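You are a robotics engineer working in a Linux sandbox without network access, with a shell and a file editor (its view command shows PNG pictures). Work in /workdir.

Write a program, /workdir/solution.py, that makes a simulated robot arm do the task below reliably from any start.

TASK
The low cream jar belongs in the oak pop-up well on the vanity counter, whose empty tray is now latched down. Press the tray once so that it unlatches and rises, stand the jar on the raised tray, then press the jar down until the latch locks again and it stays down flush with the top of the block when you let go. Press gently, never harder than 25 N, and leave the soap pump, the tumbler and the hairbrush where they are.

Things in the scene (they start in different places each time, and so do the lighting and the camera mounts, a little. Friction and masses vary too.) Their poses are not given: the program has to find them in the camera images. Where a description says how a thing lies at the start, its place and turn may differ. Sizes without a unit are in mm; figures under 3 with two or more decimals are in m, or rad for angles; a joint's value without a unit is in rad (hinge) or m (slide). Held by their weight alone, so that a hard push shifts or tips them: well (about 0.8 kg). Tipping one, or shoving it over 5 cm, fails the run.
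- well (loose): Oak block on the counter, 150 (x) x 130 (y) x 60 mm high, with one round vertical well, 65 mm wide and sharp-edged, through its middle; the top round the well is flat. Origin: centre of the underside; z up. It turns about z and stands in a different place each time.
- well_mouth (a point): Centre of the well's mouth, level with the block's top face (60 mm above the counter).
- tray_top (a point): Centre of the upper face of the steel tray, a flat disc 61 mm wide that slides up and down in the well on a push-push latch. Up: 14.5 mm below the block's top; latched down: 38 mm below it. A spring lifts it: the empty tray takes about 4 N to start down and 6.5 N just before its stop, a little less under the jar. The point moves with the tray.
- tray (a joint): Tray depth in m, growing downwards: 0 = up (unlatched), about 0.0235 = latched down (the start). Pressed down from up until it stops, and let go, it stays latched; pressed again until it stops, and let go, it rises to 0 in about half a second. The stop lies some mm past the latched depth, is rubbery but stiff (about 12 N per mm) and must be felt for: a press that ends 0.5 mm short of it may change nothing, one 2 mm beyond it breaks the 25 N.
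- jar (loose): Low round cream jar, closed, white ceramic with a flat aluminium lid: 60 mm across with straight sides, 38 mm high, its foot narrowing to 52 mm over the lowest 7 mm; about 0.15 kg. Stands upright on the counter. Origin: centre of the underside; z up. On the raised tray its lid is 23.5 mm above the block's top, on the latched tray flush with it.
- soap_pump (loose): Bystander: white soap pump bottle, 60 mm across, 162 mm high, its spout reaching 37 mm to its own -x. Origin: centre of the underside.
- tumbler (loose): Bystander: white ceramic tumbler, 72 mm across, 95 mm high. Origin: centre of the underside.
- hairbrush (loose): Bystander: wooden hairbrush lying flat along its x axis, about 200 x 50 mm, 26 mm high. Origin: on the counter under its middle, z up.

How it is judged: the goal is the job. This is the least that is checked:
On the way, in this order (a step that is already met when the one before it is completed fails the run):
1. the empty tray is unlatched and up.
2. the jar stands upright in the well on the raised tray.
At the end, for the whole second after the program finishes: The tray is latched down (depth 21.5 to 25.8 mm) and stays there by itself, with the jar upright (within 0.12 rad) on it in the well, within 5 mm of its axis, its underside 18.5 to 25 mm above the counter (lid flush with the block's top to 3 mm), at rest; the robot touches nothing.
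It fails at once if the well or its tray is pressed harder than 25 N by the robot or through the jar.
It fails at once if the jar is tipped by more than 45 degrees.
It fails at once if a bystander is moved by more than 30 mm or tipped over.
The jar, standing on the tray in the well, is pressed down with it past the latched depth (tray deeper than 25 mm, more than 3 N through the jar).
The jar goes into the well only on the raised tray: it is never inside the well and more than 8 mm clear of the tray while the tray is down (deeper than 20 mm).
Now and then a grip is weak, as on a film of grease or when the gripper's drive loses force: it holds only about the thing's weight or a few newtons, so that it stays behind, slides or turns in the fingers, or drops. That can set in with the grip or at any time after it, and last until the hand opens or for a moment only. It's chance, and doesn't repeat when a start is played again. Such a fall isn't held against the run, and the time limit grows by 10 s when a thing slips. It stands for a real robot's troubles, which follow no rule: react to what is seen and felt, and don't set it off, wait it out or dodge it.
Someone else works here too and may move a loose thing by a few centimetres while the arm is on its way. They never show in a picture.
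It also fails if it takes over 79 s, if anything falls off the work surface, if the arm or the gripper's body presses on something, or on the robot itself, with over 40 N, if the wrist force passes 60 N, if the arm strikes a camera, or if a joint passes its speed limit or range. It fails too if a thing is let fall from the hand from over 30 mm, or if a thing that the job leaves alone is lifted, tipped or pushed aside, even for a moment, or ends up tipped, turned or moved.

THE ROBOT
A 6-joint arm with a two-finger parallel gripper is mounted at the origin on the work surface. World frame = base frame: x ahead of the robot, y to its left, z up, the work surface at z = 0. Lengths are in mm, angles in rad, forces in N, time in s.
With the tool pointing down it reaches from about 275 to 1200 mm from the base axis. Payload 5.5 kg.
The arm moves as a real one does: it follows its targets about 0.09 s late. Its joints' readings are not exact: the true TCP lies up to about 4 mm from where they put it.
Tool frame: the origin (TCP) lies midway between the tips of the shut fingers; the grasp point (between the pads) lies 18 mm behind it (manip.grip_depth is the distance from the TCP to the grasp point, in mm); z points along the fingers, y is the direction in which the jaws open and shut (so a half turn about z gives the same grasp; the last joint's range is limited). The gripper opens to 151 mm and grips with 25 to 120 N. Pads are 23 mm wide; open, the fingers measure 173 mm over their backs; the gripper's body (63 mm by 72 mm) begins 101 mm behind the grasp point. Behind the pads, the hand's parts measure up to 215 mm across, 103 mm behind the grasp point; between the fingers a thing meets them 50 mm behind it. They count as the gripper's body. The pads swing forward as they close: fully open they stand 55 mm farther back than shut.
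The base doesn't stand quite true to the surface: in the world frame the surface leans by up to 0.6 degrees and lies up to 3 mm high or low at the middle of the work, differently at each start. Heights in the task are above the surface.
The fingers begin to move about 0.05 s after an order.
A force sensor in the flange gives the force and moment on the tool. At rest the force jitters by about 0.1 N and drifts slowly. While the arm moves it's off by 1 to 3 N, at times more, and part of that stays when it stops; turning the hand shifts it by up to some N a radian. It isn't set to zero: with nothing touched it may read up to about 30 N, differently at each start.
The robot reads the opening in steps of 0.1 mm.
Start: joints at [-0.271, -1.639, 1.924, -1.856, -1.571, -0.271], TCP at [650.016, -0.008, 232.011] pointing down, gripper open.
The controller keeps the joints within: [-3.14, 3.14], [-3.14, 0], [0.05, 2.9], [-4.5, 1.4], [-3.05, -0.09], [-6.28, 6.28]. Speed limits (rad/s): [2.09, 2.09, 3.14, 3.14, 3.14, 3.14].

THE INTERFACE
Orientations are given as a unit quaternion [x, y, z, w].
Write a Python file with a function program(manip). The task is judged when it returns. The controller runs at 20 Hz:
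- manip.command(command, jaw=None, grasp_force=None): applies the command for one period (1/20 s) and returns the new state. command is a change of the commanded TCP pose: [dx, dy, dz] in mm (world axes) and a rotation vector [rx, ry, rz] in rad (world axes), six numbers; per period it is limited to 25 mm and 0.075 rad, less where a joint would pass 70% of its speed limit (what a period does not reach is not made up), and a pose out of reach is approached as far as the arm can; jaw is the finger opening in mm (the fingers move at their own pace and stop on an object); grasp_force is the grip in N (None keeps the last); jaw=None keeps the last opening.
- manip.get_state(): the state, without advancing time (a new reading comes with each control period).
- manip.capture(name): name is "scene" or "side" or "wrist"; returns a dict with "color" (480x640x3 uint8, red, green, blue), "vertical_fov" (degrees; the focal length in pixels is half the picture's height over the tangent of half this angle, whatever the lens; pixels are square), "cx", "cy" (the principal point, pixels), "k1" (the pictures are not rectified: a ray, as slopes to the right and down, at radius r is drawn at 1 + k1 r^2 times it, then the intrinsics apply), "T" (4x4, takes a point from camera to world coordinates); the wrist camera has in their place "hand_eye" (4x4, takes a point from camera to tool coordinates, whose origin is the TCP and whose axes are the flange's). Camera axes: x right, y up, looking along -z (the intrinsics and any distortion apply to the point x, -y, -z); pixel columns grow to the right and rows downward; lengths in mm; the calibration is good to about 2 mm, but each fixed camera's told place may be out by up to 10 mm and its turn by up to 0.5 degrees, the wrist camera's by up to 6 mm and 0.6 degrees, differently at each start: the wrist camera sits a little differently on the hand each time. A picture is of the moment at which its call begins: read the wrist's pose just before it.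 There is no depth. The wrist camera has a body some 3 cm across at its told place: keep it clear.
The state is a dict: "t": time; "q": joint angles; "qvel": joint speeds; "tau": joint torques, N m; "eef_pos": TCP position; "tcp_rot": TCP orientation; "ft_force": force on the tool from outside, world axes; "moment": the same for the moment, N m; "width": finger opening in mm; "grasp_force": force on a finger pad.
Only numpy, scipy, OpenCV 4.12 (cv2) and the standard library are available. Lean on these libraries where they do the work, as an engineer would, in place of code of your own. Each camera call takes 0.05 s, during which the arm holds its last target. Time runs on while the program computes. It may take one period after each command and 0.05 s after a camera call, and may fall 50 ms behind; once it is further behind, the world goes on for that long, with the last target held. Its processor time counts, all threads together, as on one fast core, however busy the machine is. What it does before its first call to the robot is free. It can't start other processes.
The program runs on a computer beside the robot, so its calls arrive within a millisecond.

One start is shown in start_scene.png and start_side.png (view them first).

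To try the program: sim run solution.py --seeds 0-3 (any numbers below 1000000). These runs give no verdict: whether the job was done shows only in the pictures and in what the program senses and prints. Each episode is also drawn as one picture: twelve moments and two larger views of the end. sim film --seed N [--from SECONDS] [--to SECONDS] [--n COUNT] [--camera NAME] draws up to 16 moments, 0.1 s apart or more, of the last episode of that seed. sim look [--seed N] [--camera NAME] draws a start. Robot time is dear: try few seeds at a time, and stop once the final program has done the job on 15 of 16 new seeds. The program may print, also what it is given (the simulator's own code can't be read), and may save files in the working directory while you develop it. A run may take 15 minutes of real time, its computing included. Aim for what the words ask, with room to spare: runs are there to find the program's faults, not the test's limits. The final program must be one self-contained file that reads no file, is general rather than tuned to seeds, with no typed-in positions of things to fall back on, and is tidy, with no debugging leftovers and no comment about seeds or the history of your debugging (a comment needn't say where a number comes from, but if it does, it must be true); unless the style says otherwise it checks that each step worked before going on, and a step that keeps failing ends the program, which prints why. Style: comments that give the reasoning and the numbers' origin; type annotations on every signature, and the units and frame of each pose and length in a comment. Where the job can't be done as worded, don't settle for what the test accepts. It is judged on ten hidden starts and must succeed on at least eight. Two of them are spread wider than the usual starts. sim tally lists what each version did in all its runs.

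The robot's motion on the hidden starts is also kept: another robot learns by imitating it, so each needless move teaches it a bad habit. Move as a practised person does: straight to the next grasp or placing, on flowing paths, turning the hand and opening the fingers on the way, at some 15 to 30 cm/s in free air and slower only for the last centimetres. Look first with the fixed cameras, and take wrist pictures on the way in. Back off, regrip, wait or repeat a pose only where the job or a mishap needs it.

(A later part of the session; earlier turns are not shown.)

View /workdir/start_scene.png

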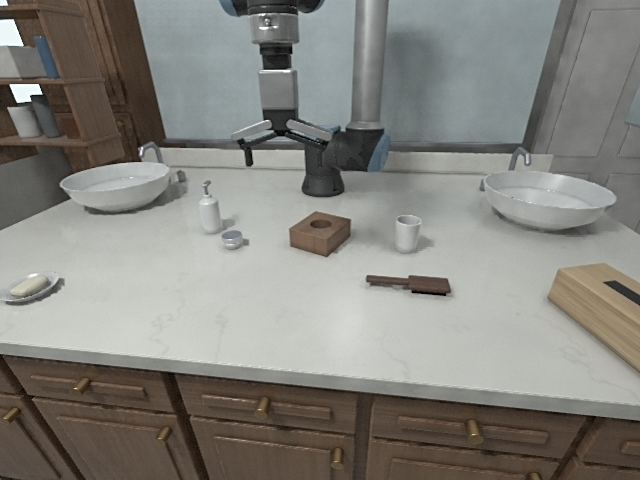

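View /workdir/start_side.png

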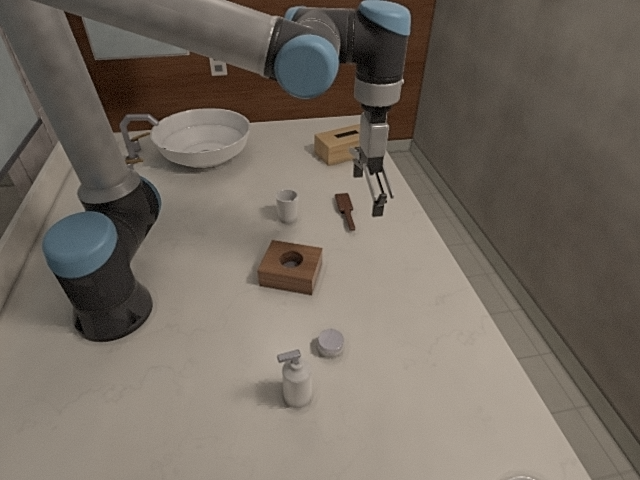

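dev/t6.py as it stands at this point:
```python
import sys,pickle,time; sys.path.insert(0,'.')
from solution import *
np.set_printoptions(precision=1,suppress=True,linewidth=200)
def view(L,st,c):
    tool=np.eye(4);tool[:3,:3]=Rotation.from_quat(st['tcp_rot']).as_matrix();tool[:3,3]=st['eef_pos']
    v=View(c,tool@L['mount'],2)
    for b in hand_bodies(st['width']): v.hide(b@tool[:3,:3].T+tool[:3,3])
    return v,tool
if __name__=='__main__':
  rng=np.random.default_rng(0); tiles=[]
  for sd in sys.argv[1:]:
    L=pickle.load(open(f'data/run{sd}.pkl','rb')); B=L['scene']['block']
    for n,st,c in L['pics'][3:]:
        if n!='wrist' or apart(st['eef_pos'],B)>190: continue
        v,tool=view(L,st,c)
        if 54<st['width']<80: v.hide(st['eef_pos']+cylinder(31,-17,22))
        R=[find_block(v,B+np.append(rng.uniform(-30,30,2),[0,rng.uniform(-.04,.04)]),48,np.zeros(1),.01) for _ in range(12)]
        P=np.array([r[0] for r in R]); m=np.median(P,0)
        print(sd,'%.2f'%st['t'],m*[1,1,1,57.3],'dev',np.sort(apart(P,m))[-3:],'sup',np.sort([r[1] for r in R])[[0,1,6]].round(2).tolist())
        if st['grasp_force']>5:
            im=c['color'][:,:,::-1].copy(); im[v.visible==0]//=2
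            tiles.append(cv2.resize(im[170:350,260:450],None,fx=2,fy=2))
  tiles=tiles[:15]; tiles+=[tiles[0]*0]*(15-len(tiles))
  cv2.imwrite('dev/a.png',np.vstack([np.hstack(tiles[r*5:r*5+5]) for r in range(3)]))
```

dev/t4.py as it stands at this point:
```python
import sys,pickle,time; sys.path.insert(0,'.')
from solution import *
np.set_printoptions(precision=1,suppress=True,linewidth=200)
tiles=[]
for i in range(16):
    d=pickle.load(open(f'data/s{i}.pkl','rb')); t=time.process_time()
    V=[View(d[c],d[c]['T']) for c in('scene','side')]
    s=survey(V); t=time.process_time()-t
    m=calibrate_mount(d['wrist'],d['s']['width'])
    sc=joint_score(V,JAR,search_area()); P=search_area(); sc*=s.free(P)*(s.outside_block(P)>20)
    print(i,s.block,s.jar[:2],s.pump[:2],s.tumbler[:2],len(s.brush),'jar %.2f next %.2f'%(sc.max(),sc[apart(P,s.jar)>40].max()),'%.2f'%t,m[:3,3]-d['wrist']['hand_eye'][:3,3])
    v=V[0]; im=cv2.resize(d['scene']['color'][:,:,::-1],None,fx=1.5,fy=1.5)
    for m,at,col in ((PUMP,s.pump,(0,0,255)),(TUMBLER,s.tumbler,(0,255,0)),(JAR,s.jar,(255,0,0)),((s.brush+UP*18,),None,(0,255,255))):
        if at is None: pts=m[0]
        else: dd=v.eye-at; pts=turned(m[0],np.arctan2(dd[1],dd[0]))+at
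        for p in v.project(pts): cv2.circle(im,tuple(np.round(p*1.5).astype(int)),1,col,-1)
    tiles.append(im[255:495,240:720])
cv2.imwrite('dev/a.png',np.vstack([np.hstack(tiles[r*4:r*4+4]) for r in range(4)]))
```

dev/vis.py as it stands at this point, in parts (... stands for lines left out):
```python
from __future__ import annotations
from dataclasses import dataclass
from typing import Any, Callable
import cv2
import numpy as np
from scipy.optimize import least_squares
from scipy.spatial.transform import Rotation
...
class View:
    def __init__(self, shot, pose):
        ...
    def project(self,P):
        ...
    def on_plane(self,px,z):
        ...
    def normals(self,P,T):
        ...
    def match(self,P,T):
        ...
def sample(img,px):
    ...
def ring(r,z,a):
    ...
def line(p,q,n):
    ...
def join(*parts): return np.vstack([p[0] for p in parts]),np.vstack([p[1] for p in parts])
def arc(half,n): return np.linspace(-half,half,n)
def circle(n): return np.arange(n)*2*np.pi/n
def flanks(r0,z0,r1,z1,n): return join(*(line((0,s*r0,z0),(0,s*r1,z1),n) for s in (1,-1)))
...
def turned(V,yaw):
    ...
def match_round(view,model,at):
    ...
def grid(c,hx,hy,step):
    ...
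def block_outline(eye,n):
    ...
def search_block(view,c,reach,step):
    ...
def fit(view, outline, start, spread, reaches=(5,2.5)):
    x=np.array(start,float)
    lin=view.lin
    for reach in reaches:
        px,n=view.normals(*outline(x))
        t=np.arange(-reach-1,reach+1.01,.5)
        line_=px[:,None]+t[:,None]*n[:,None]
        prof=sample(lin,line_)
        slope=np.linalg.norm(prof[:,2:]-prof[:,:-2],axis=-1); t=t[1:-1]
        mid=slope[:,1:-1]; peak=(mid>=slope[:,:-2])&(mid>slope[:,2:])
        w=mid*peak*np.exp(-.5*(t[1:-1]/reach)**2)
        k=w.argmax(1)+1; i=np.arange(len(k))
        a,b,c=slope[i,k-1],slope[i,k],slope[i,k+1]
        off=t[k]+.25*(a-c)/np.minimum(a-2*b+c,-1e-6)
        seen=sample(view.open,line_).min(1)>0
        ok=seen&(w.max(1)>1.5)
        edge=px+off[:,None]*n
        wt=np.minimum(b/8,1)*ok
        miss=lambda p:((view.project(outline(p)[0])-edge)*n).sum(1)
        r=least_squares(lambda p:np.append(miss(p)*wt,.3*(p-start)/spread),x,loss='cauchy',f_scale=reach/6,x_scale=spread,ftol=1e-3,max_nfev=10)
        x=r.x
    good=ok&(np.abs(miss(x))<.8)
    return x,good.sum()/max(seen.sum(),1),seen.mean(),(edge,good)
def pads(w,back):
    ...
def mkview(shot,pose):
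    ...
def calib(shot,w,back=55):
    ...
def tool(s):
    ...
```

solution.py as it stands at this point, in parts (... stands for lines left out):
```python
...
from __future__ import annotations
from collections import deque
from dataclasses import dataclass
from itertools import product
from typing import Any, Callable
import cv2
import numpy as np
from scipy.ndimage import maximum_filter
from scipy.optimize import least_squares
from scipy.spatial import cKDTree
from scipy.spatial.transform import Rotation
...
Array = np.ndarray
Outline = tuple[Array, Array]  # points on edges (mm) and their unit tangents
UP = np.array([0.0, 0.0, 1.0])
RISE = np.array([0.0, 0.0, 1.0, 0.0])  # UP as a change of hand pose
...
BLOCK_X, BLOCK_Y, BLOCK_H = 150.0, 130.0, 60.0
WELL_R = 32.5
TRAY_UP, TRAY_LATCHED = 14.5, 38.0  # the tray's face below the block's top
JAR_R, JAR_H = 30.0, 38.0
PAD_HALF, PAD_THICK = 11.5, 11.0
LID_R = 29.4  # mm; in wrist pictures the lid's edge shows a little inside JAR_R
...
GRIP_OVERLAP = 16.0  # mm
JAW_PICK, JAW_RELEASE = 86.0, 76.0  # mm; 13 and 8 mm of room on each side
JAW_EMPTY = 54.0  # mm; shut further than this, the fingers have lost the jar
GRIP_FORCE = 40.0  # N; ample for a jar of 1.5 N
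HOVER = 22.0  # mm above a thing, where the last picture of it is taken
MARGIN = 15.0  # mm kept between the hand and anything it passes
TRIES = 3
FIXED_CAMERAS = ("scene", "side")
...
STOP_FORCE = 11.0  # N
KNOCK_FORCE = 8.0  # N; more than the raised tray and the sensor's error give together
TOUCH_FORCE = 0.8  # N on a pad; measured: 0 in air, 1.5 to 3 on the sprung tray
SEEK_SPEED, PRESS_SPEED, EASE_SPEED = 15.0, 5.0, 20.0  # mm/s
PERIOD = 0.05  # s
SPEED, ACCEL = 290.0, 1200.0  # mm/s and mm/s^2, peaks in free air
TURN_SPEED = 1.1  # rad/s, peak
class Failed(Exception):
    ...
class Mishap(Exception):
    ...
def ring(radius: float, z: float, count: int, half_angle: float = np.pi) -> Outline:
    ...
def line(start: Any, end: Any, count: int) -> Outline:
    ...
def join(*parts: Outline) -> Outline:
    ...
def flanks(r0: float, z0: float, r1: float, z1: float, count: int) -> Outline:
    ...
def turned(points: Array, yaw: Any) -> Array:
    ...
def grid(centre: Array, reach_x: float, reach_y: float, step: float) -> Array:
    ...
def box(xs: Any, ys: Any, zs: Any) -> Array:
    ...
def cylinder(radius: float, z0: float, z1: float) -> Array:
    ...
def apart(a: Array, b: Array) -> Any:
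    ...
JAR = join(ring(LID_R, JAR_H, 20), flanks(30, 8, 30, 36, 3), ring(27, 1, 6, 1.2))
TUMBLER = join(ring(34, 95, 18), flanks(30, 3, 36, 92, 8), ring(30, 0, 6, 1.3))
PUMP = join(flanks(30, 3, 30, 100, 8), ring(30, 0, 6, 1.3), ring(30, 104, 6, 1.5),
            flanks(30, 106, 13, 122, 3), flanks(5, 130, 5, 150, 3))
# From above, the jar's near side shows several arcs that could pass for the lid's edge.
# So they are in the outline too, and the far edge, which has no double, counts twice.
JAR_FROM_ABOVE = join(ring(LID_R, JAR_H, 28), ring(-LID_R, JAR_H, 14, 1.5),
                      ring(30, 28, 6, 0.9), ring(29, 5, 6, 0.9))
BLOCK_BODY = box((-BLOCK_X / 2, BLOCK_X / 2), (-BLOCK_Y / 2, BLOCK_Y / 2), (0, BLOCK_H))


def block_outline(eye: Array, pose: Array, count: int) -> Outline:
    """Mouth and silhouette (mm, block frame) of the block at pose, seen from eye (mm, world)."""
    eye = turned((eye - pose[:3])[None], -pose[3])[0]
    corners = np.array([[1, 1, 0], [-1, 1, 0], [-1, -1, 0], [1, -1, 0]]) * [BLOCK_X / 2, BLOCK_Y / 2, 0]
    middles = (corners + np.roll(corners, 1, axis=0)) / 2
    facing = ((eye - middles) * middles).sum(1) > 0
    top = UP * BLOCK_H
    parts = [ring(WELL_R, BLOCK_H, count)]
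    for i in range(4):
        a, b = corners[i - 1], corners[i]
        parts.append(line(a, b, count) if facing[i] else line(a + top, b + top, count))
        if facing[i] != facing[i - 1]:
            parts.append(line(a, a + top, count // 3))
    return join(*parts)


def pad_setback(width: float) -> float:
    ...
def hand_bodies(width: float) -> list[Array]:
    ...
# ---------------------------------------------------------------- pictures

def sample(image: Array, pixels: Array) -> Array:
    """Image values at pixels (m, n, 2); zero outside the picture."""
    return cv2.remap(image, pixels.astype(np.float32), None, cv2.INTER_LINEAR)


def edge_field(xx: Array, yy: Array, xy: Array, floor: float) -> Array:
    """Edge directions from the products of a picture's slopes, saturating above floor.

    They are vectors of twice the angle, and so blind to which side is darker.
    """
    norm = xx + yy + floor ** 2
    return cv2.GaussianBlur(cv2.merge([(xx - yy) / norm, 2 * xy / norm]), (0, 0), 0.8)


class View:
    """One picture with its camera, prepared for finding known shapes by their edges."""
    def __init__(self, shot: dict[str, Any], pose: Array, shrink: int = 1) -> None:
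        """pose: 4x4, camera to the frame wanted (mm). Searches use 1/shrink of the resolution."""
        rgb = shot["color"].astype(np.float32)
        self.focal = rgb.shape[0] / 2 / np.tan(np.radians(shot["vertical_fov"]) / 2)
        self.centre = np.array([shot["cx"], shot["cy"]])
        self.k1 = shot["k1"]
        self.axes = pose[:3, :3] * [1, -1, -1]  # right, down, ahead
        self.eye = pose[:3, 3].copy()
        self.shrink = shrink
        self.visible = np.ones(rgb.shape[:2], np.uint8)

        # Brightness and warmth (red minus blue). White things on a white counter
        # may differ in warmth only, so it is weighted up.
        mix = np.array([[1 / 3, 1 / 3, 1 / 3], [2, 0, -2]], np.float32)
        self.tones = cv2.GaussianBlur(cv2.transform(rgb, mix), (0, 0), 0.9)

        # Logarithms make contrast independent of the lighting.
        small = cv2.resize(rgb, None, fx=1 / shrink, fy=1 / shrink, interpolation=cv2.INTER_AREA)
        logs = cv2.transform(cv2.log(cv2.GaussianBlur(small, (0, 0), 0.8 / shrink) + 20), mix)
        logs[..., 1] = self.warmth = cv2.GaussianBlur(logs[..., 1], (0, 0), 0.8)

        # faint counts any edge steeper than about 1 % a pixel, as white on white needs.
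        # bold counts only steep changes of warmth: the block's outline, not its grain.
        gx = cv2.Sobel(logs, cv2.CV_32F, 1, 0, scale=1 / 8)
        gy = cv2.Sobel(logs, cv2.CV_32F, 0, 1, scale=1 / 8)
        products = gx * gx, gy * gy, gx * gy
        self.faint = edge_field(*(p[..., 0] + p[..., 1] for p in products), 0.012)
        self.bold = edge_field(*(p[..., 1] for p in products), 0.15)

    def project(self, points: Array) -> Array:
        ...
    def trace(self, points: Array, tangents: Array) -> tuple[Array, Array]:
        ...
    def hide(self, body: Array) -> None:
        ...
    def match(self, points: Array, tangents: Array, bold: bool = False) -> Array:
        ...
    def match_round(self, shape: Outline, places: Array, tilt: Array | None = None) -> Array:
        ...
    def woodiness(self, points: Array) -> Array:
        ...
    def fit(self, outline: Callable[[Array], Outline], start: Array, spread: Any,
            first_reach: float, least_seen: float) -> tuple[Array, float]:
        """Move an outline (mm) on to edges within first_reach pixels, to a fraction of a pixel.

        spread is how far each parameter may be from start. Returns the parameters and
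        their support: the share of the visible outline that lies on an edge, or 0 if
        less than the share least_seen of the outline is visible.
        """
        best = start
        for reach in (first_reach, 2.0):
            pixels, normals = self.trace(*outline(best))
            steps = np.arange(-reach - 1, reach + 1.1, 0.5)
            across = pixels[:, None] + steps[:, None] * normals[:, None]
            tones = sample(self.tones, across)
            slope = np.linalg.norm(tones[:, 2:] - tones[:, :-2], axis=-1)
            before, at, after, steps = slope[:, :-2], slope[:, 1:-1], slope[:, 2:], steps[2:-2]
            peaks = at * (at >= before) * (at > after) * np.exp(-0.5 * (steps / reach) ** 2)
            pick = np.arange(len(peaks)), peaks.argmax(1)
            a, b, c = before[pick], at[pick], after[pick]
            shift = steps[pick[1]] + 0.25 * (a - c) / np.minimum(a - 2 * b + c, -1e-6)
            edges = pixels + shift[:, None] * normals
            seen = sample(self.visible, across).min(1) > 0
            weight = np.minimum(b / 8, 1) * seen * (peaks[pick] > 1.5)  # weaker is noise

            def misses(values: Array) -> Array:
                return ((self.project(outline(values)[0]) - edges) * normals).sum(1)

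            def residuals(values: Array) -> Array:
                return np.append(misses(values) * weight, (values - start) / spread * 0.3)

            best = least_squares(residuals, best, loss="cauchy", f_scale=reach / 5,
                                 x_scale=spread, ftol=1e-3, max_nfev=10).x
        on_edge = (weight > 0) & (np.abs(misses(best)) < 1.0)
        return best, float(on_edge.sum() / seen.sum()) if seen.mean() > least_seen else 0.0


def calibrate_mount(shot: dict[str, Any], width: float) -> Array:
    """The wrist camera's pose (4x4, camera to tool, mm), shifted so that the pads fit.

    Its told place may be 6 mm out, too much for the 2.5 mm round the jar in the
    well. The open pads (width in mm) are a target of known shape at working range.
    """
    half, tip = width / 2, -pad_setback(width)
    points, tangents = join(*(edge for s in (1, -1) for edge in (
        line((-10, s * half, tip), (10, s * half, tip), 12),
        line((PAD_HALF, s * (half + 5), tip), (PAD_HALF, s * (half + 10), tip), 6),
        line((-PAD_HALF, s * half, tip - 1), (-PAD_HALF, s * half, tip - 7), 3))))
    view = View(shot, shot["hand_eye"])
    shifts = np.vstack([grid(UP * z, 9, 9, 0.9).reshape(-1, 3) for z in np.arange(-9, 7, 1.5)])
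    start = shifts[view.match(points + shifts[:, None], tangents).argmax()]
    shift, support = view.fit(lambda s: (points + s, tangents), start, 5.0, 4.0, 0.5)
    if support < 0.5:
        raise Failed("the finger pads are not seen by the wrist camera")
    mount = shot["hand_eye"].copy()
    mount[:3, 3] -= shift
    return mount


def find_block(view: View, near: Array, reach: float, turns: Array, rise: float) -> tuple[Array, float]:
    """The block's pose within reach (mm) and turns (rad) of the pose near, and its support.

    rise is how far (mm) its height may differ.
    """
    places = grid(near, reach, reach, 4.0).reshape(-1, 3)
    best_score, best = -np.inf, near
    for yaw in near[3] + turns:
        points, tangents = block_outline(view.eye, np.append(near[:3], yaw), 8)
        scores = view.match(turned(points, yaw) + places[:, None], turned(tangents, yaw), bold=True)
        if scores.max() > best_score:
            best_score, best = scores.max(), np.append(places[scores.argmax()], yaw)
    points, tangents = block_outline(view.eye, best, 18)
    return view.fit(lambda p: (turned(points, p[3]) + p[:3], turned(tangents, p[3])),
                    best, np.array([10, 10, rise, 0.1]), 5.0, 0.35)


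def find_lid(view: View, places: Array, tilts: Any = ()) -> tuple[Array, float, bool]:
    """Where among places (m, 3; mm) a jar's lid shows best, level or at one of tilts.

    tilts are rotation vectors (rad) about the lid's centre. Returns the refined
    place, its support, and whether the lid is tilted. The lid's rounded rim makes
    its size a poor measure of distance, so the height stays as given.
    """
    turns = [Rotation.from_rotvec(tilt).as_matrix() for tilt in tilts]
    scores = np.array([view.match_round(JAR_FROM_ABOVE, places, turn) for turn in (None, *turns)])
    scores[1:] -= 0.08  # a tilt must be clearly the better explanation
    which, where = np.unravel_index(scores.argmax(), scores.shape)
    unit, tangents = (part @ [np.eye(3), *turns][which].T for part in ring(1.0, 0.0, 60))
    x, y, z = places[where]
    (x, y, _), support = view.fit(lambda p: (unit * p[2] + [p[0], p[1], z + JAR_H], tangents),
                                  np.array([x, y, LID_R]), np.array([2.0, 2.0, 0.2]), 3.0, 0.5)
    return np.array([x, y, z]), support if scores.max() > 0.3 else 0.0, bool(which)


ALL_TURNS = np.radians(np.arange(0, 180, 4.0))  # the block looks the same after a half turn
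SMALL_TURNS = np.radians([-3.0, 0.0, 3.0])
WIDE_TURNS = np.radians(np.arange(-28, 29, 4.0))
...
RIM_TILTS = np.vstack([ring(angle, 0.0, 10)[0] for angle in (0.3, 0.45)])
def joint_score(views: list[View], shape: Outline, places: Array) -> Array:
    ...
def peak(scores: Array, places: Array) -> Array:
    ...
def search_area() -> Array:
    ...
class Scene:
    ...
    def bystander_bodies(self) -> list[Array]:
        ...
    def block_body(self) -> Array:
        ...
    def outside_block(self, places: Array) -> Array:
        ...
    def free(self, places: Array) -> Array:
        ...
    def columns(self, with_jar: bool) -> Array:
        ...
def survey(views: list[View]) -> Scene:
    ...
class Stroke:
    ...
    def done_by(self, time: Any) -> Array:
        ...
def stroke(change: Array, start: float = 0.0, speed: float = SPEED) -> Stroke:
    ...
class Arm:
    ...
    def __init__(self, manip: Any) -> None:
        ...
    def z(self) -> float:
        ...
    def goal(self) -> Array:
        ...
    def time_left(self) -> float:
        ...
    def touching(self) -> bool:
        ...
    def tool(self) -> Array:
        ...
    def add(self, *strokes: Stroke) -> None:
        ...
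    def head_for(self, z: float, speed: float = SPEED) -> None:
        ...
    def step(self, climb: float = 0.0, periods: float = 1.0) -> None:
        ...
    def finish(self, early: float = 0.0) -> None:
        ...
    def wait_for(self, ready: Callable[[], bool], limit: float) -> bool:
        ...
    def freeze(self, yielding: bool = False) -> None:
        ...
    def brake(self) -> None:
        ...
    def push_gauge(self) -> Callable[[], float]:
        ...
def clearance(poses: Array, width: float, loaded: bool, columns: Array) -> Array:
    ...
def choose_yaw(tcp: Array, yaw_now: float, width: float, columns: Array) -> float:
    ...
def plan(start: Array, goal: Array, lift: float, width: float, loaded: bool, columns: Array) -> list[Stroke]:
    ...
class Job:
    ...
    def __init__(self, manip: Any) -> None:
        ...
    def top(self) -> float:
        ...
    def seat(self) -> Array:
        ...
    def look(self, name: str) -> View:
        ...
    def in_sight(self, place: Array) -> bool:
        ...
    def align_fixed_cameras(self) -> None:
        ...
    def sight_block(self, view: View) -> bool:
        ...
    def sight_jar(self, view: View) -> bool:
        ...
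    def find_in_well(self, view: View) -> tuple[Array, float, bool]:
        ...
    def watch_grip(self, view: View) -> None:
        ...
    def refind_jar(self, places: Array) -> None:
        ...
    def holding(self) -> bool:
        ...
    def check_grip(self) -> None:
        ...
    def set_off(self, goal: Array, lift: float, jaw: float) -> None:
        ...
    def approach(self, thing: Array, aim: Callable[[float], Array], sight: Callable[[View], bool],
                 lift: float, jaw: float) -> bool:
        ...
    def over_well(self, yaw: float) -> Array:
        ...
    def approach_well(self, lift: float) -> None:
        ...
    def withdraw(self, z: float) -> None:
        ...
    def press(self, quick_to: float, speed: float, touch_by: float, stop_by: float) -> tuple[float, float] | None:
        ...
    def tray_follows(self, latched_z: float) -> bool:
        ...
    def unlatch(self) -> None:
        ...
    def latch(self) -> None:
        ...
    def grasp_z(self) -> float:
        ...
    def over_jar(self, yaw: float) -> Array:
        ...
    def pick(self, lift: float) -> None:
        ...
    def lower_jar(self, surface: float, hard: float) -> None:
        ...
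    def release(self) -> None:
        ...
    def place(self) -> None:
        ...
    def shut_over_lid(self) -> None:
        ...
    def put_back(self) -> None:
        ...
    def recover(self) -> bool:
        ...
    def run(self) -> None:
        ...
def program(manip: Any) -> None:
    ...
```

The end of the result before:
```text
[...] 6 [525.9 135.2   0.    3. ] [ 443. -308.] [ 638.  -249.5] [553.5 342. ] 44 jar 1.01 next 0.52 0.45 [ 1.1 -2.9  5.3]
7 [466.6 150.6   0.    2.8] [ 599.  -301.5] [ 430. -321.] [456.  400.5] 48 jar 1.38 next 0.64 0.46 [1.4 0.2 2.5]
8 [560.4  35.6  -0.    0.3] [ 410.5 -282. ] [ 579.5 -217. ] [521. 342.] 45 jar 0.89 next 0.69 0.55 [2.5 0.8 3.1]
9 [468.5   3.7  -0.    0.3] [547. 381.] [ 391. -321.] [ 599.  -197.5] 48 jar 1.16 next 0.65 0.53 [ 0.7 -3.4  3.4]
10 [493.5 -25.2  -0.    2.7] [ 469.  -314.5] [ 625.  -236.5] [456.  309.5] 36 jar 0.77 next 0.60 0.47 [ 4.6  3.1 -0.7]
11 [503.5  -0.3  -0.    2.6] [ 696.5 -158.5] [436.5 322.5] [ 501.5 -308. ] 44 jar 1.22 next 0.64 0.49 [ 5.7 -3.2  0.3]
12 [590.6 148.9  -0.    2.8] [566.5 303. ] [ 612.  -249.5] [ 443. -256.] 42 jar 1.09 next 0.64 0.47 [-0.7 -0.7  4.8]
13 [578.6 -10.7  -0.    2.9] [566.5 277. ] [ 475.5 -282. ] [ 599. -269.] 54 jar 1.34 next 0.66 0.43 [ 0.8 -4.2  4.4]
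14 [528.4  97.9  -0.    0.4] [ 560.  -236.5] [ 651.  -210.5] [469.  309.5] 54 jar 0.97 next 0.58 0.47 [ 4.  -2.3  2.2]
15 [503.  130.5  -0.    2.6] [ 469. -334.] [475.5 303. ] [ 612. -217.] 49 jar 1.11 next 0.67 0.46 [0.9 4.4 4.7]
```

```bash
cd /workdir; export OMP_NUM_THREADS=1; python3 - <<'E'
s=open('solution.py').read()
def rep(a,b):
    global s
    assert s.count(a)==1,(a,s.count(a)); s=s.replace(a,b)
rep("first_reach: float, least_seen","reaches: tuple[float, ...], least_seen")
rep('''"""Move an outline (mm) on to edges within first_reach pixels, to a fraction of a pixel.
''','''"""Move an outline (mm) on to the edges found within each of reaches (pixels) in turn.
''')
rep("for reach in (first_reach, 2.0):","for reach in reaches:")
rep("5.0, 4.0, 0.5)","5.0, (4, 2), 0.5)")
rep("0.1]), 5.0, 0.35)","0.1]), (12 * view.shrink // 2, 5, 2), 0.3)")
rep("0.2]), 3.0, 0.5)","0.2]), (3, 2), 0.5)")
rep("(12 * view.shrink // 2, 5, 2)","(6 * view.shrink, 5, 2)")
rep("f_scale=reach / 5","f_scale=reach / 4")
rep("self.bold = edge_field(*(p[..., 1] for p in products), 0.15)","self.bold = edge_field(*(p[..., 1] for p in products), 0.15, 0.8 * shrink)")
rep("for p in products), 0.012)","for p in products), 0.012, 0.8)")
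rep("floor: float) -> Array:","floor: float, blur: float) -> Array:")
rep("2 * xy / norm]), (0, 0), 0.8)","2 * xy / norm]), (0, 0), blur)")
rep("blind to which side is darker.\n","blind to which side is darker.\n    blur (pixels) sets how far off an outline may be and still score.\n")
open('solution.py','w').write(s)
E
python3 dev/t6.py 0 1 2 3 5 6 8 10 12 14 | sed 's/\[ */[/g' >/tmp/o; wc -l /tmp/o; awk '{ if ($0 ~ /sup \[0\.[0-7]/ || $0 ~ /dev.*[1-9][0-9]?\.[0-9]?\]/) print }' /tmp/o;  python3 dev/t4.py | cut -c1-120
```

```text
76 /tmp/o
0 5.54 [587.   74.9   0.9 146.2] dev [0. 0. 0.] sup [0.7, 0.71, 0.73]
1 1.52 [446.8 133.4  -1.1  30.1] dev [7.5 8.  9.2] sup [0.4, 0.4, 0.86]
1 1.97 [446.8 131.9  -1.1  30.5] dev [0.1 0.1 0.2] sup [0.7, 0.7, 0.74]
1 5.22 [448.3 132.2  -1.1  30.6] dev [0.1 0.1 2.7] sup [0.64, 0.64, 0.65]
1 5.62 [448.2 132.6  -1.1  30.5] dev [0.  0.  0.1] sup [0.79, 0.79, 0.81]
1 9.12 [448.3 132.1  -1.1  30.6] dev [0.1 0.1 0.1] sup [0.72, 0.73, 0.76]
2 1.93 [422.7 -43.3  -3.2 151.2] dev [0.  0.1 0.2] sup [0.69, 0.71, 0.72]
2 9.88 [425.3 -41.   -3.2 151.3] dev [0.  0.  0.1] sup [0.98, 0.98, 1.0]
3 1.46 [434.7  57.3  -5.    5.1] dev [0.1 0.1 0.1] sup [0.0, 0.0, 0.0]
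3 1.86 [430.5  55.8  -5.    5.2] dev [0. 0. 0.] sup [0.74, 0.74, 0.74]
3 5.81 [435.8  56.9  -5.    5.4] dev [0.1 0.2 0.2] sup [0.56, 0.57, 0.61]
3 7.96 [435.7  57.4  -5.    5.3] dev [0.  0.  0.1] sup [0.71, 0.72, 0.75]
3 9.86 [436.   55.1  -5.    5.1] dev [0.  0.2 0.2] sup [0.96, 0.98, 1.0]
5 5.70 [615.1 -32.5  -4.1 164.8] dev [0.3 74.6 75. ] sup [0.0, 0.0, 0.78]
5 5.95 [615.2 -33.   -4.1 164.4] dev [0.1 0.1 0.1] sup [0.69, 0.71, 0.73]
5 6.85 [614.8 -33.1  -4.1 164.3] dev [0.1 77.2 79.9] sup [0.0, 0.0, 0.78]
5 7.30 [615.  -32.3  -4.1 164.7] dev [74.1 74.2 74.3] sup [0.0, 0.0, 0.81]
5 8.00 [613.5 -33.2  -4.1 164.5] dev [0. 0. 0.] sup [1.0, 1.0, 1.0]
5 9.50 [613.3 -33.3  -4.1 164.6] dev [0. 0. 0.] sup [0.98, 1.0, 1.0]
6 10.03 [524.4 130.5   0.8 170.9] dev [0.  0.  0.1] sup [0.66, 0.66, 0.67]
6 10.38 [524.1 130.1   0.8 170.8] dev [0. 0. 0.] sup [0.75, 0.77, 0.77]
8 1.48 [550.7  39.9  -2.1  19.1] dev [0.2 0.2 0.3] sup [0.51, 0.54, 0.64]
8 8.98 [553.1  41.   -2.1  19.1] dev [0.  0.  0.1] sup [0.74, 0.75, 0.75]
8 10.98 [549.5  39.1  -2.1  19.1] dev [0. 0. 0.] sup [0.68, 0.68, 0.69]
10 1.20 [492.9 -37.3  -0.1 155.7] dev [11.7 11.8 11.8] sup [0.71, 0.71, 1.0]
10 5.60 [493.7 -36.8  -0.1 155.3] dev [0.4 0.7 0.8] sup [0.61, 0.63, 0.67]
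10 8.05 [493.7 -36.8  -0.1 155.7] dev [0.1 0.1 0.4] sup [0.72, 0.72, 0.75]
10 8.40 [492.9 -37.4  -0.1 155.4] dev [0.1 0.1 3.5] sup [0.53, 0.53, 0.56]
12 5.92 [589.2 141.2  -1.3 157.3] dev [0. 0. 0.] sup [1.0, 1.0, 1.0]
12 7.12 [589.  140.6  -1.3 157.3] dev [0.1 0.1 0.2] sup [0.0, 0.0, 0.0]
14 1.47 [525.9  98.7  -2.1  24.2] dev [0. 0. 0.] sup [0.59, 0.61, 0.61]
14 9.02 [530.1 100.7  -2.1  24.3] dev [0.  0.  0.1] sup [0.76, 0.76, 0.78]
14 9.42 [527.6  99.   -2.1  24.2] dev [0.  0.  0.1] sup [0.65, 0.65, 0.67]
14 10.97 [526.8  98.7  -2.1  24.2] dev [0. 0. 0.] sup [0.68, 0.68, 0.69]
0 [573.6  72.9   0.    2.6] [ 553.5 -171.5] [527.5 361.5] [ 599. -269.] 45 jar 1.13 next 0.64 0.64 [ 3.9 -2.2  3.6]
1 [457.8 128.6  -0.    0.5] [404.  439.5] [ 625. -230.] [ 462.5 -295. ] 35 jar 1.16 next 0.56 0.55 [3.  3.5 3.4]
2 [438.4 -31.6  -0.    2.7] [ 436.5 -243. ] [ 638.  -197.5] [495. 355.] 38 jar 1.21 next 0.71 0.51 [ 5.4 -2.1  1.7]
3 [445.3  52.4  -0.    0.1] [ 508.  -184.5] [ 495. -308.] [488.5 322.5] 45 jar 1.17 next 0.58 0.54 [ 0.6 -0.9  4.5]
4 [495.8  58.9   0.    2.6] [475.5 446. ] [ 638.  -236.5] [ 482. -308.] 41 jar 1.25 next 0.62 0.49 [-0.1 -0.8 -3. ]
5 [613.6 -31.9  -0.    2.9] [ 514.5 -191. ] [475.5 316. ] [ 612. -243.] 53 jar 1.21 next 0.66 0.49 [-3.5 -2.5 -0.3]
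6 [525.9 135.2   0.    3. ] [ 443. -308.] [ 638.  -249.5] [553.5 342. ] 44 jar 1.01 next 0.52 0.53 [ 1.1 -2.9  5.3]
7 [466.6 150.6   0.    2.8] [ 599.  -301.5] [ 430. -321.] [456.  400.5] 48 jar 1.39 next 0.64 0.48 [1.4 0.2 2.5]
8 [560.4  35.7  -0.    0.3] [ 410.5 -282. ] [ 579.5 -217. ] [521. 342.] 45 jar 0.89 next 0.69 0.47 [2.5 0.8 3.1]
9 [468.6   3.7  -0.    0.3] [547. 381.] [ 391. -321.] [ 599.  -197.5] 48 jar 1.16 next 0.65 0.50 [ 0.7 -3.5  3.4]
10 [493.4 -25.2  -0.    2.7] [ 469.  -314.5] [ 625.  -236.5] [456.  309.5] 36 jar 0.76 next 0.60 0.53 [ 4.6  3.2 -0.7]
11 [503.6  -0.4  -0.    2.6] [ 696.5 -158.5] [436.5 322.5] [ 501.5 -308. ] 44 jar 1.22 next 0.64 0.47 [ 5.7 -3.2  0.4]
12 [590.7 148.7  -0.    2.8] [566.5 303. ] [ 612.  -249.5] [ 443. -256.] 42 jar 1.09 next 0.64 0.48 [-0.7 -0.7  4.8]
13 [578.6 -10.7  -0.    2.9] [566.5 277. ] [ 475.5 -282. ] [ 599. -269.] 54 jar 1.33 next 0.66 0.50 [ 0.8 -4.2  4.5]
14 [528.4  98.   -0.    0.4] [ 560.  -236.5] [ 651.  -210.5] [469.  309.5] 54 jar 0.97 next 0.58 0.48 [ 4.  -2.3  2.2]
15 [502.9 130.6  -0.    2.6] [ 469. -334.] [475.5 303. ] [ 612. -217.] 49 jar 1.11 next 0.67 0.51 [0.9 4.4 4.7]
```

```bash
cd /workdir; export OMP_NUM_THREADS=1; cat > dev/t11.py <<'E'
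import sys; sys.path.insert(0,'dev')
from t6 import *
T=[]
for sd,t in ((14,1.47),(3,1.86),(10,8.4),(8,1.48),(14,9.42),(10,1.2)):
    L=pickle.load(open(f'data/run{sd}.pkl','rb')); B=L['scene']['block']
    n,st,c=min(L['pics'][3:],key=lambda p:abs(p[1]['t']-t)); v,_=view(L,st,c); im=c['color'][:,:,::-1].copy(); im[v.visible==0]//=2
    p,sup=find_block(v,B,48,np.zeros(1),.01)
    for pose,col in ((B,(0,255,0)),(p,(0,0,255))):
        for q in v.project(turned(block_outline(v.eye,pose,18)[0],pose[3])+pose[:3]): cv2.circle(im,tuple(q.round().astype(int)),1,col,-1)
    T.append(cv2.resize(im[40:360,150:550],None,fx=1.6,fy=1.6))
cv2.imwrite('dev/a.png',np.vstack([np.hstack(T[:3]),np.hstack(T[3:])]))
E
python3 dev/t11.py
```

View /workdir/dev/a.png

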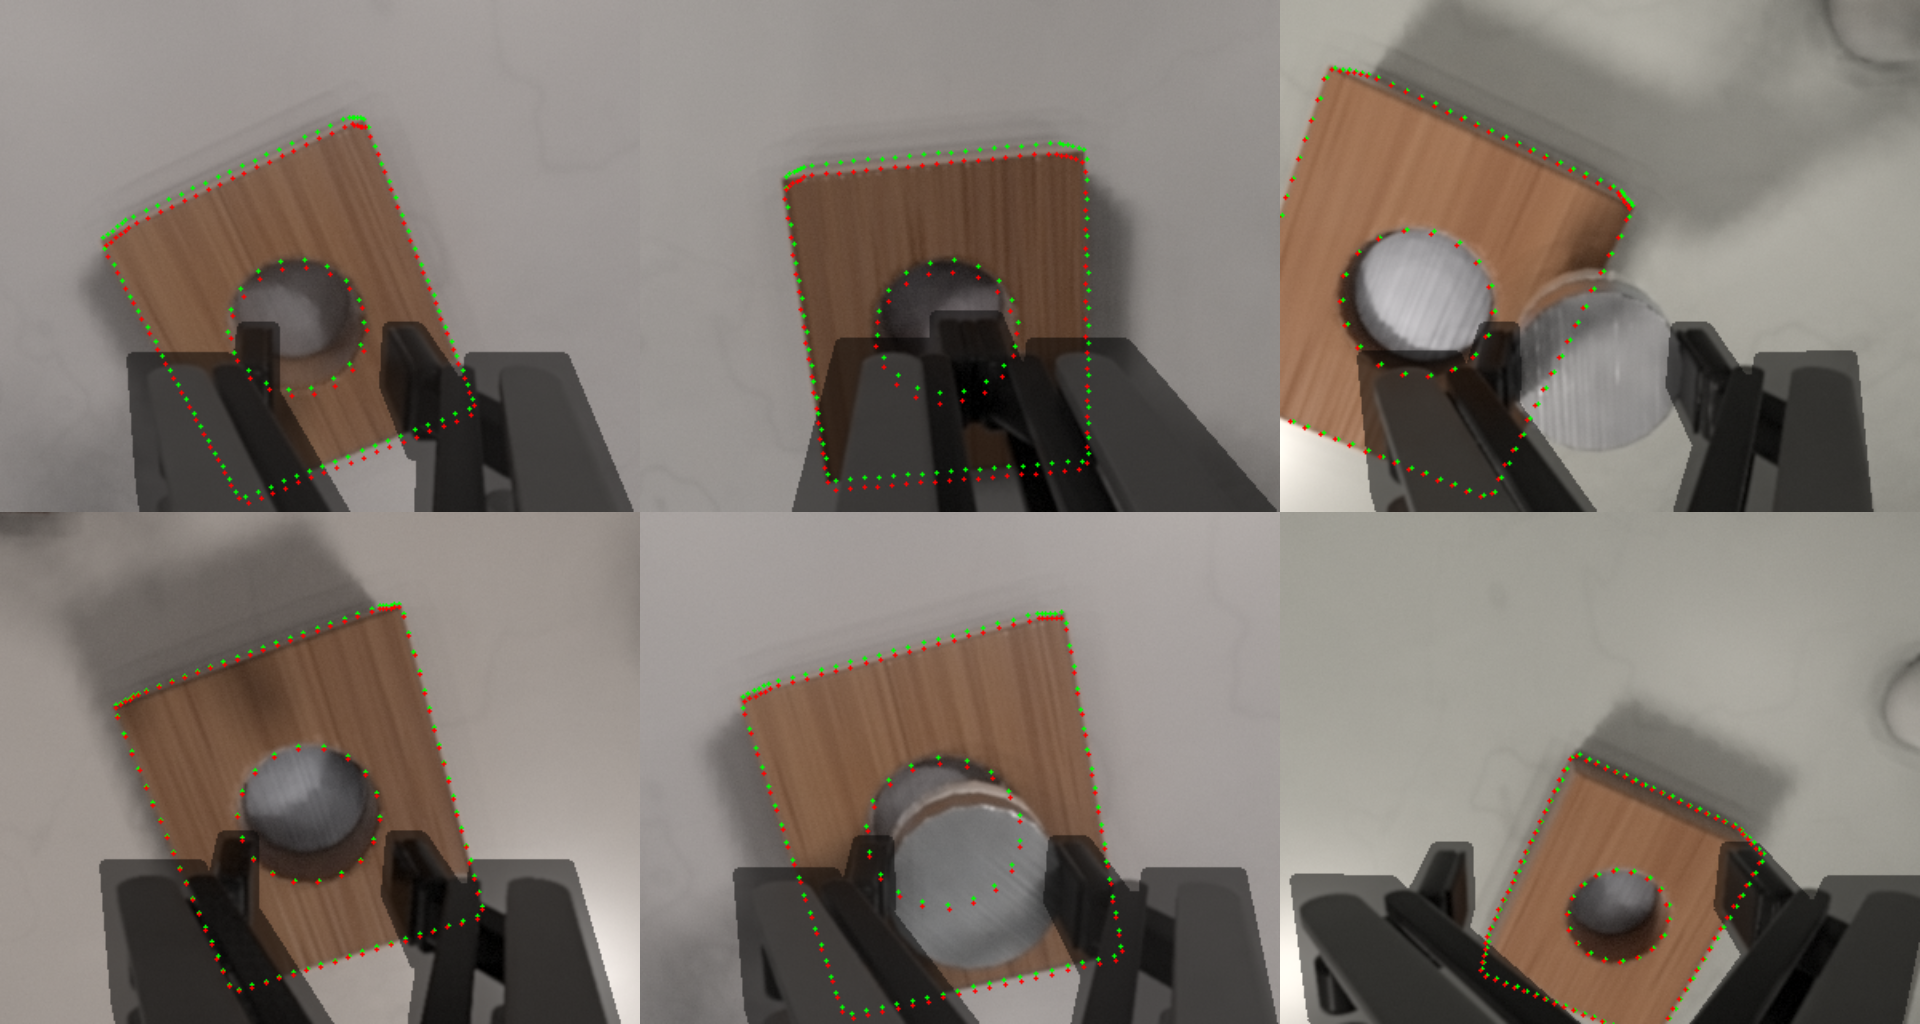

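```bash
cd /workdir; export OMP_NUM_THREADS=1; python3 - <<'E'
s=open('solution.py').read()
def rep(a,b):
    global s
    assert s.count(a)==1,(a,s.count(a)); s=s.replace(a,b)
rep('''    facing = ((eye - middles) * middles).sum(1) > 0
''','''    # A side seen at under 0.15 rad mirrors the counter and shows no edge against it.
    facing = ((eye - middles) * middles).sum(1) / np.linalg.norm(middles, axis=1) > 0.15 * eye[2]
''')
rep('''        parts.append(line(a, b, count) if facing[i] else line(a + top, b + top, count))
''','''        parts.append(line(a + top, b + top, count))
        if facing[i]:
            parts.append(line(a, b, count))
''')
rep("ring(WELL_R, BLOCK_H, count)]","ring(WELL_R, BLOCK_H, 2 * count)]")
rep("np.append(near[:3], yaw), 8)","np.append(near[:3], yaw), 6)")
rep('''"""Mouth and silhouette (mm, block frame) of the block at pose, seen from eye (mm, world)."""''','''"""The edges (mm, block frame) of the block at pose that show from eye (mm, world)."""''')
open('solution.py','w').write(s)
E
for r in "6 \* view.shrink, 5, 2" "8, 4, 2" "5, 2"; do sed -i -E "s/0\.1\]\), \([^)]*\), 0\.3\)/0.1]), ($r), 0.3)/" solution.py; grep -n "rise, 0.1" solution.py
python3 dev/t6.py 0 1 2 3 5 6 8 10 12 14 | sed 's/\[ */[/g' >/tmp/o;  awk '{ if ($0 ~ /sup \[0\.[0-6]/ || $0 ~ /dev.*[1-9][0-9]?\.[0-9]?\]/) print }' /tmp/o; done
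```

```text
349:                    best, np.array([10, 10, rise, 0.1]), (6 * view.shrink, 5, 2), 0.3)
0 5.54 [587.   74.9   0.9 146.3] dev [0. 0. 0.] sup [0.68, 0.68, 0.71]
1 5.62 [448.5 132.6  -1.1  30.5] dev [0.  0.1 0.1] sup [0.65, 0.66, 0.7]
2 1.52 [423.9 -40.3  -3.2 151.1] dev [0.1 0.1 9.8] sup [0.59, 0.92, 0.93]
2 7.78 [426.8 -39.4  -3.2 151.3] dev [0.1 0.1 0.1] sup [0.66, 0.66, 0.69]
3 1.46 [434.6  57.3  -5.    5. ] dev [49.7 50.6 76.1] sup [0.0, 0.0, 0.0]
3 7.96 [436.7  56.5  -5.    5.1] dev [0.1 0.1 0.5] sup [0.57, 0.59, 0.6]
5 5.70 [615.  -33.4  -4.1 164.3] dev [63.5 73.1 75.1] sup [0.0, 0.0, 0.67]
5 5.95 [615.1 -33.4  -4.1 164.3] dev [0.   0.  73.9] sup [0.0, 0.68, 0.73]
5 6.85 [614.8 -33.4  -4.1 164.3] dev [68.4 74.7 80.1] sup [0.0, 0.0, 0.69]
5 7.30 [614.9 -33.1  -4.1 164.3] dev [73.9 74.8 75.1] sup [0.0, 0.0, 0.6]
6 1.38 [522.5 130.5   0.8 171. ] dev [0.1 0.1 9.9] sup [0.6, 0.81, 0.84]
6 10.03 [524.3 130.2   0.8 170.9] dev [0.  12.7 12.7] sup [0.32, 0.33, 0.73]
10 5.60 [493.5 -37.9  -0.1 155.3] dev [0.1 0.2 0.2] sup [0.49, 0.5, 0.52]
10 8.05 [493.5 -37.6  -0.1 155.4] dev [0.  0.2 0.4] sup [0.59, 0.6, 0.62]
10 8.40 [494.1 -37.9  -0.1 155.4] dev [0.2 0.3 0.4] sup [0.68, 0.72, 0.77]
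12 5.92 [589.3 141.4  -1.3 157.2] dev [0. 0. 0.] sup [1.0, 1.0, 1.0]
12 7.12 [588.6 141.   -1.3 157.4] dev [0.1 0.1 0.5] sup [0.0, 0.0, 0.0]
12 8.47 [591.  143.2  -1.3 157.3] dev [1.5 1.5 1.5] sup [0.66, 0.68, 0.77]
12 9.87 [590.3 142.1  -1.3 157.3] dev [0.  0.1 2.9] sup [0.66, 0.93, 0.97]
14 9.42 [530.  100.2  -2.1  24.2] dev [0. 0. 0.] sup [0.98, 0.98, 1.0]
349:                    best, np.array([10, 10, rise, 0.1]), (8, 4, 2), 0.3)
0 5.54 [587.   74.9   0.9 146.3] dev [0. 0. 0.] sup [0.68, 0.69, 0.71]
1 5.62 [448.4 132.6  -1.1  30.5] dev [0.1 0.1 0.1] sup [0.64, 0.64, 0.69]
2 1.52 [423.9 -40.3  -3.2 151.1] dev [0.1 4.  9.7] sup [0.38, 0.57, 0.92]
2 7.78 [426.8 -39.4  -3.2 151.3] dev [0.  0.  3.7] sup [0.41, 0.65, 0.67]
3 1.46 [434.6  57.3  -5.    5. ] dev [49.7 50.6 76.1] sup [0.0, 0.0, 0.0]
3 7.96 [436.7  56.5  -5.    5.1] dev [0.1 0.1 0.5] sup [0.55, 0.56, 0.57]
5 5.70 [615.  -33.4  -4.1 164.3] dev [64.4 72.2 75.1] sup [0.0, 0.0, 0.67]
5 5.95 [615.1 -33.4  -4.1 164.3] dev [0.   0.  73.9] sup [0.0, 0.68, 0.72]
5 6.85 [614.8 -33.4  -4.1 164.3] dev [67.7 73.1 80.9] sup [0.0, 0.0, 0.67]
5 7.30 [614.9 -33.1  -4.1 164.3] dev [74.2 74.4 75. ] sup [0.0, 0.0, 0.63]
6 1.38 [522.5 130.5   0.8 171. ] dev [0.1 0.1 9.9] sup [0.62, 0.81, 0.85]
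6 10.03 [524.3 130.2   0.8 170.9] dev [0.1 12.7 12.7] sup [0.35, 0.35, 0.72]
10 5.60 [493.5 -38.   -0.1 155.3] dev [0.6 0.6 0.6] sup [0.48, 0.5, 0.53]
10 8.05 [493.4 -37.6  -0.1 155.4] dev [0.1 0.2 0.4] sup [0.61, 0.61, 0.63]
10 8.40 [494.1 -37.9  -0.1 155.4] dev [0.2 0.2 0.3] sup [0.69, 0.7, 0.77]
12 5.92 [589.3 141.4  -1.3 157.3] dev [0. 0. 0.] sup [1.0, 1.0, 1.0]
12 7.12 [588.6 141.   -1.3 157.4] dev [0.1 0.1 0.1] sup [0.0, 0.0, 0.0]
12 8.07 [589.7 141.1  -1.3 157.4] dev [0.1 0.1 9.9] sup [0.31, 0.96, 0.98]
12 8.47 [590.5 141.9  -1.3 157.3] dev [2.8 2.8 2.9] sup [0.68, 0.68, 0.79]
12 9.87 [590.3 142.1  -1.3 157.3] dev [2.9 2.9 2.9] sup [0.64, 0.64, 0.98]
349:                    best, np.array([10, 10, rise, 0.1]), (5, 2), 0.3)
0 5.54 [586.9  74.9   0.9 146.3] dev [0.1 0.1 0.1] sup [0.68, 0.69, 0.73]
1 1.52 [448.  133.6  -1.1  30.3] dev [0.2 6.8 6.9] sup [0.7, 0.76, 0.92]
1 5.62 [448.5 132.6  -1.1  30.5] dev [0.1 0.1 0.1] sup [0.67, 0.68, 0.7]
1 8.72 [448.2 132.5  -1.1  30.5] dev [0.1 0.1 0.3] sup [0.66, 0.69, 0.75]
2 1.52 [423.9 -40.3  -3.2 151.1] dev [4.9  9.7 10.3] sup [0.38, 0.44, 0.92]
2 5.78 [426.1 -41.9  -3.2 151.3] dev [3.7 4.3 5.3] sup [0.29, 0.31, 0.89]
2 7.78 [426.7 -39.4  -3.2 151.2] dev [0.1 1.5 5. ] sup [0.39, 0.48, 0.69]
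3 1.46 [434.6  57.3  -5.    5. ] dev [49.7 50.5 76. ] sup [0.0, 0.0, 0.0]
3 5.81 [436.4  56.9  -4.9   5.2] dev [1.  1.1 1.1] sup [0.75, 0.75, 0.76]
3 7.96 [436.6  56.5  -5.    5.2] dev [0.1 0.5 0.8] sup [0.55, 0.57, 0.59]
5 5.70 [615.  -33.4  -4.1 164.3] dev [61.6 72.2 74.5] sup [0.0, 0.0, 0.67]
5 5.95 [615.1 -33.4  -4.1 164.3] dev [0.1  0.1 73.3] sup [0.0, 0.67, 0.72]
5 6.85 [614.8 -33.3  -4.1 164.4] dev [69.5 73.1 82.4] sup [0.0, 0.0, 0.63]
5 7.30 [614.9 -33.1  -4.1 164.3] dev [73.4 73.9 74.5] sup [0.0, 0.0, 0.6]
6 1.38 [522.5 130.5   0.8 171. ] dev [9.9  9.9 10. ] sup [0.49, 0.52, 0.84]
6 10.03 [524.3 130.2   0.8 170.9] dev [0.1  9.6 12.7] sup [0.23, 0.34, 0.72]
10 5.60 [493.5 -38.   -0.1 155.4] dev [0.3 0.6 0.6] sup [0.44, 0.52, 0.53]
10 8.05 [493.5 -37.6  -0.1 155.4] dev [0.5 0.5 0.6] sup [0.48, 0.59, 0.61]
10 8.40 [494.2 -38.   -0.1 155.4] dev [0.2 0.2 0.8] sup [0.56, 0.75, 0.77]
12 5.92 [589.3 141.4  -1.3 157.3] dev [0. 0. 0.] sup [1.0, 1.0, 1.0]
12 7.12 [588.6 141.   -1.3 157.4] dev [0.4 0.5 1.2] sup [0.0, 0.0, 0.0]
12 8.07 [589.7 141.1  -1.3 157.4] dev [0.   0.1 10.2] sup [0.38, 0.94, 0.98]
12 8.47 [590.5 141.9  -1.3 157.3] dev [2.8 2.9 2.9] sup [0.68, 0.68, 0.79]
12 9.87 [590.3 142.1  -1.3 157.2] dev [2.9 2.9 2.9] sup [0.64, 0.64, 0.95]
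14 9.42 [530.  100.2  -2.1  24.2] dev [0. 0. 0.] sup [0.98, 0.98, 1.0]
```

```bash
cd /workdir; export OMP_NUM_THREADS=1; python3 - <<'E'
s=open('solution.py').read()
def rep(a,b):
    global s
    assert s.count(a)==1,(a,s.count(a)); s=s.replace(a,b)
a=s.index("    places = grid(near, reach, reach, 4.0)"); b=s.index("def find_lid(")
s=s[:a]+'''    places = grid(near, reach, reach, 4.0).reshape(-1, 3)

    def best_match(with_sides: bool) -> Array:
        scores = []
        for yaw in near[3] + turns:
            points, tangents = block_outline(view.eye, np.append(near[:3], yaw), 6, with_sides)
            scores.append(view.match(turned(points, yaw) + places[:, None], turned(tangents, yaw), bold=True))
        which, where = np.unravel_index(np.argmax(scores), (len(turns), len(places)))
        return np.append(places[where], near[3] + turns[which])

    def refined(start: Array) -> tuple[Array, float]:
        points, tangents = block_outline(view.eye, start, 18, True)
        return view.fit(lambda p: (turned(points, p[3]) + p[:3], turned(tangents, p[3])),
                        start, np.array([10, 10, rise, 0.1]), (7, 3, 2), 0.3)

    # A side may or may not show as wood, so its upper edge can pass for its lower one.
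    # The true pose explains more edges than such a near miss.
    starts = np.unique([near, best_match(True), best_match(False)], axis=0)
    return max(map(refined, starts), key=lambda result: result[1])


'''+s[b:]
rep("def block_outline(eye: Array, pose: Array, count: int)","def block_outline(eye: Array, pose: Array, count: int, with_sides: bool)")
rep("> 0.15 * eye[2]\n","> 0.15 * eye[2]\n    facing &= with_sides\n")
open('solution.py','w').write(s)
E
python3 dev/t6.py 0 1 2 3 5 6 8 10 12 14 | sed 's/\[ */[/g' >/tmp/o;  awk '{ if ($0 ~ /sup \[0\.[0-6]/ || $0 ~ /dev.*[1-9][0-9]?\.[0-9]?\]/) print }' /tmp/o; python3 dev/t4.py | cut -c1-120
```

```text
0 5.54 [587.   74.9   0.9 146.3] dev [0.  0.  0.1] sup [0.66, 0.7, 0.73]
1 5.62 [448.5 132.6  -1.1  30.5] dev [0.1 0.1 0.1] sup [0.66, 0.67, 0.69]
2 1.52 [423.9 -40.3  -3.2 151.1] dev [4.9 10.1 11.2] sup [0.26, 0.46, 0.93]
2 5.78 [426.1 -41.9  -3.2 151.3] dev [0.1 0.1 5.3] sup [0.46, 0.84, 0.89]
2 7.78 [426.8 -39.4  -3.2 151.3] dev [0.1 0.1 5. ] sup [0.49, 0.66, 0.69]
3 1.46 [410.8  53.9  -5.    5.1] dev [49.8 52.1 52.3] sup [0.0, 0.0, 0.0]
3 7.96 [436.7  56.5  -5.    5.1] dev [0.1 0.1 0.3] sup [0.53, 0.54, 0.59]
5 5.70 [615.  -33.4  -4.1 164.3] dev [23.8 25.1 29.9] sup [0.36, 0.36, 0.69]
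5 5.95 [615.1 -33.4  -4.1 164.3] dev [0.  0.  3.5] sup [0.42, 0.69, 0.72]
5 6.85 [614.8 -33.4  -4.1 164.3] dev [21.2 22.3 24.4] sup [0.36, 0.39, 0.68]
5 7.30 [614.9 -33.   -4.1 164.3] dev [59.  61.5 62.2] sup [0.43, 0.47, 0.63]
6 1.38 [522.5 130.5   0.8 171. ] dev [0.1 0.1 9.9] sup [0.62, 0.81, 0.85]
6 10.03 [524.3 130.2   0.8 170.9] dev [0.  12.7 22.2] sup [0.32, 0.37, 0.72]
10 5.60 [493.5 -38.   -0.1 155.3] dev [0.1 0.2 0.3] sup [0.49, 0.52, 0.53]
10 8.05 [493.5 -37.6  -0.1 155.4] dev [0.1 0.4 0.4] sup [0.6, 0.6, 0.63]
10 8.40 [494.2 -38.   -0.1 155.4] dev [0.1 0.3 7.9] sup [0.75, 0.75, 0.76]
12 5.92 [589.3 141.4  -1.3 157.3] dev [0. 0. 0.] sup [1.0, 1.0, 1.0]
12 7.12 [538.1 145.3  -1.3 157.8] dev [73.4 81.5 82. ] sup [0.0, 0.0, 0.0]
12 8.07 [589.7 141.1  -1.3 157.4] dev [0.1 0.1 9.8] sup [0.35, 0.96, 0.98]
12 8.47 [590.5 141.8  -1.3 157.3] dev [2.9 2.9 2.9] sup [0.67, 0.68, 0.79]
12 9.87 [590.3 142.1  -1.3 157.3] dev [3.   3.  29.6] sup [0.64, 0.64, 0.98]
14 9.42 [530.  100.1  -2.1  24.2] dev [0. 0. 0.] sup [0.98, 0.98, 1.0]
0 [573.6  72.6   0.    2.6] [ 553.5 -171.5] [527.5 361.5] [ 599. -269.] 43 jar 1.14 next 0.63 0.73 [ 3.9 -2.2  3.6]
1 [458.4 128.6  -0.    0.5] [404.  439.5] [ 625. -230.] [ 462.5 -295. ] 34 jar 1.16 next 0.58 0.59 [3.  3.5 3.4]
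2 [438.2 -32.1  -0.    2.7] [ 436.5 -243. ] [ 638.  -197.5] [495. 355.] 38 jar 1.21 next 0.71 0.60 [ 5.4 -2.1  1.7]
3 [444.6  53.3  -0.    0.1] [ 508.  -184.5] [ 495. -308.] [488.5 322.5] 45 jar 1.17 next 0.57 0.65 [ 0.6 -0.9  4.5]
4 [495.5  58.9   0.    2.6] [475.5 446. ] [ 638.  -236.5] [ 482. -308.] 36 jar 1.26 next 0.60 0.57 [-0.1 -0.8 -3. ]
5 [613.5 -32.1  -0.    2.9] [ 514.5 -191. ] [475.5 316. ] [ 612. -243.] 52 jar 1.21 next 0.66 0.61 [-3.5 -2.5 -0.3]
6 [526.1 135.2   0.    3. ] [ 443. -308.] [ 638.  -249.5] [553.5 342. ] 44 jar 1.01 next 0.51 0.55 [ 1.1 -2.9  5.3]
7 [466.4 150.5   0.    2.8] [ 599.  -301.5] [ 430. -321.] [456.  400.5] 48 jar 1.39 next 0.64 0.56 [1.4 0.2 2.5]
8 [560.4  35.6  -0.    0.3] [ 404. -282.] [ 579.5 -217. ] [521. 342.] 47 jar 0.88 next 0.68 0.60 [2.5 0.8 3.1]
9 [468.9   3.8  -0.    0.3] [547. 381.] [ 391. -321.] [ 599.  -197.5] 48 jar 1.16 next 0.67 0.57 [ 0.7 -3.5  3.4]
10 [493.4 -25.2  -0.    2.7] [ 469.  -314.5] [ 625.  -236.5] [456.  309.5] 36 jar 0.76 next 0.60 0.53 [ 4.6  3.2 -0.7]
11 [503.3  -0.2  -0.    2.6] [ 696.5 -158.5] [436.5 322.5] [ 501.5 -308. ] 44 jar 1.21 next 0.64 0.65 [ 5.7 -3.2  0.4]
12 [592.5 147.7  -0.    2.8] [566.5 303. ] [ 612.  -249.5] [ 443. -256.] 44 jar 1.09 next 0.64 0.59 [-0.7 -0.7  4.8]
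13 [578.7 -10.8  -0.    2.9] [566.5 277. ] [ 475.5 -282. ] [ 599. -269.] 54 jar 1.33 next 0.66 0.63 [ 0.8 -4.2  4.5]
14 [529.   98.1  -0.    0.4] [ 560.  -236.5] [ 651.  -210.5] [469.  309.5] 52 jar 0.97 next 0.59 0.65 [ 4.  -2.3  2.2]
15 [501.9 130.2  -0.    2.6] [ 469. -334.] [475.5 303. ] [ 612.  -223.5] 48 jar 1.08 next 0.65 0.61 [0.9 4.4 4.7]
```

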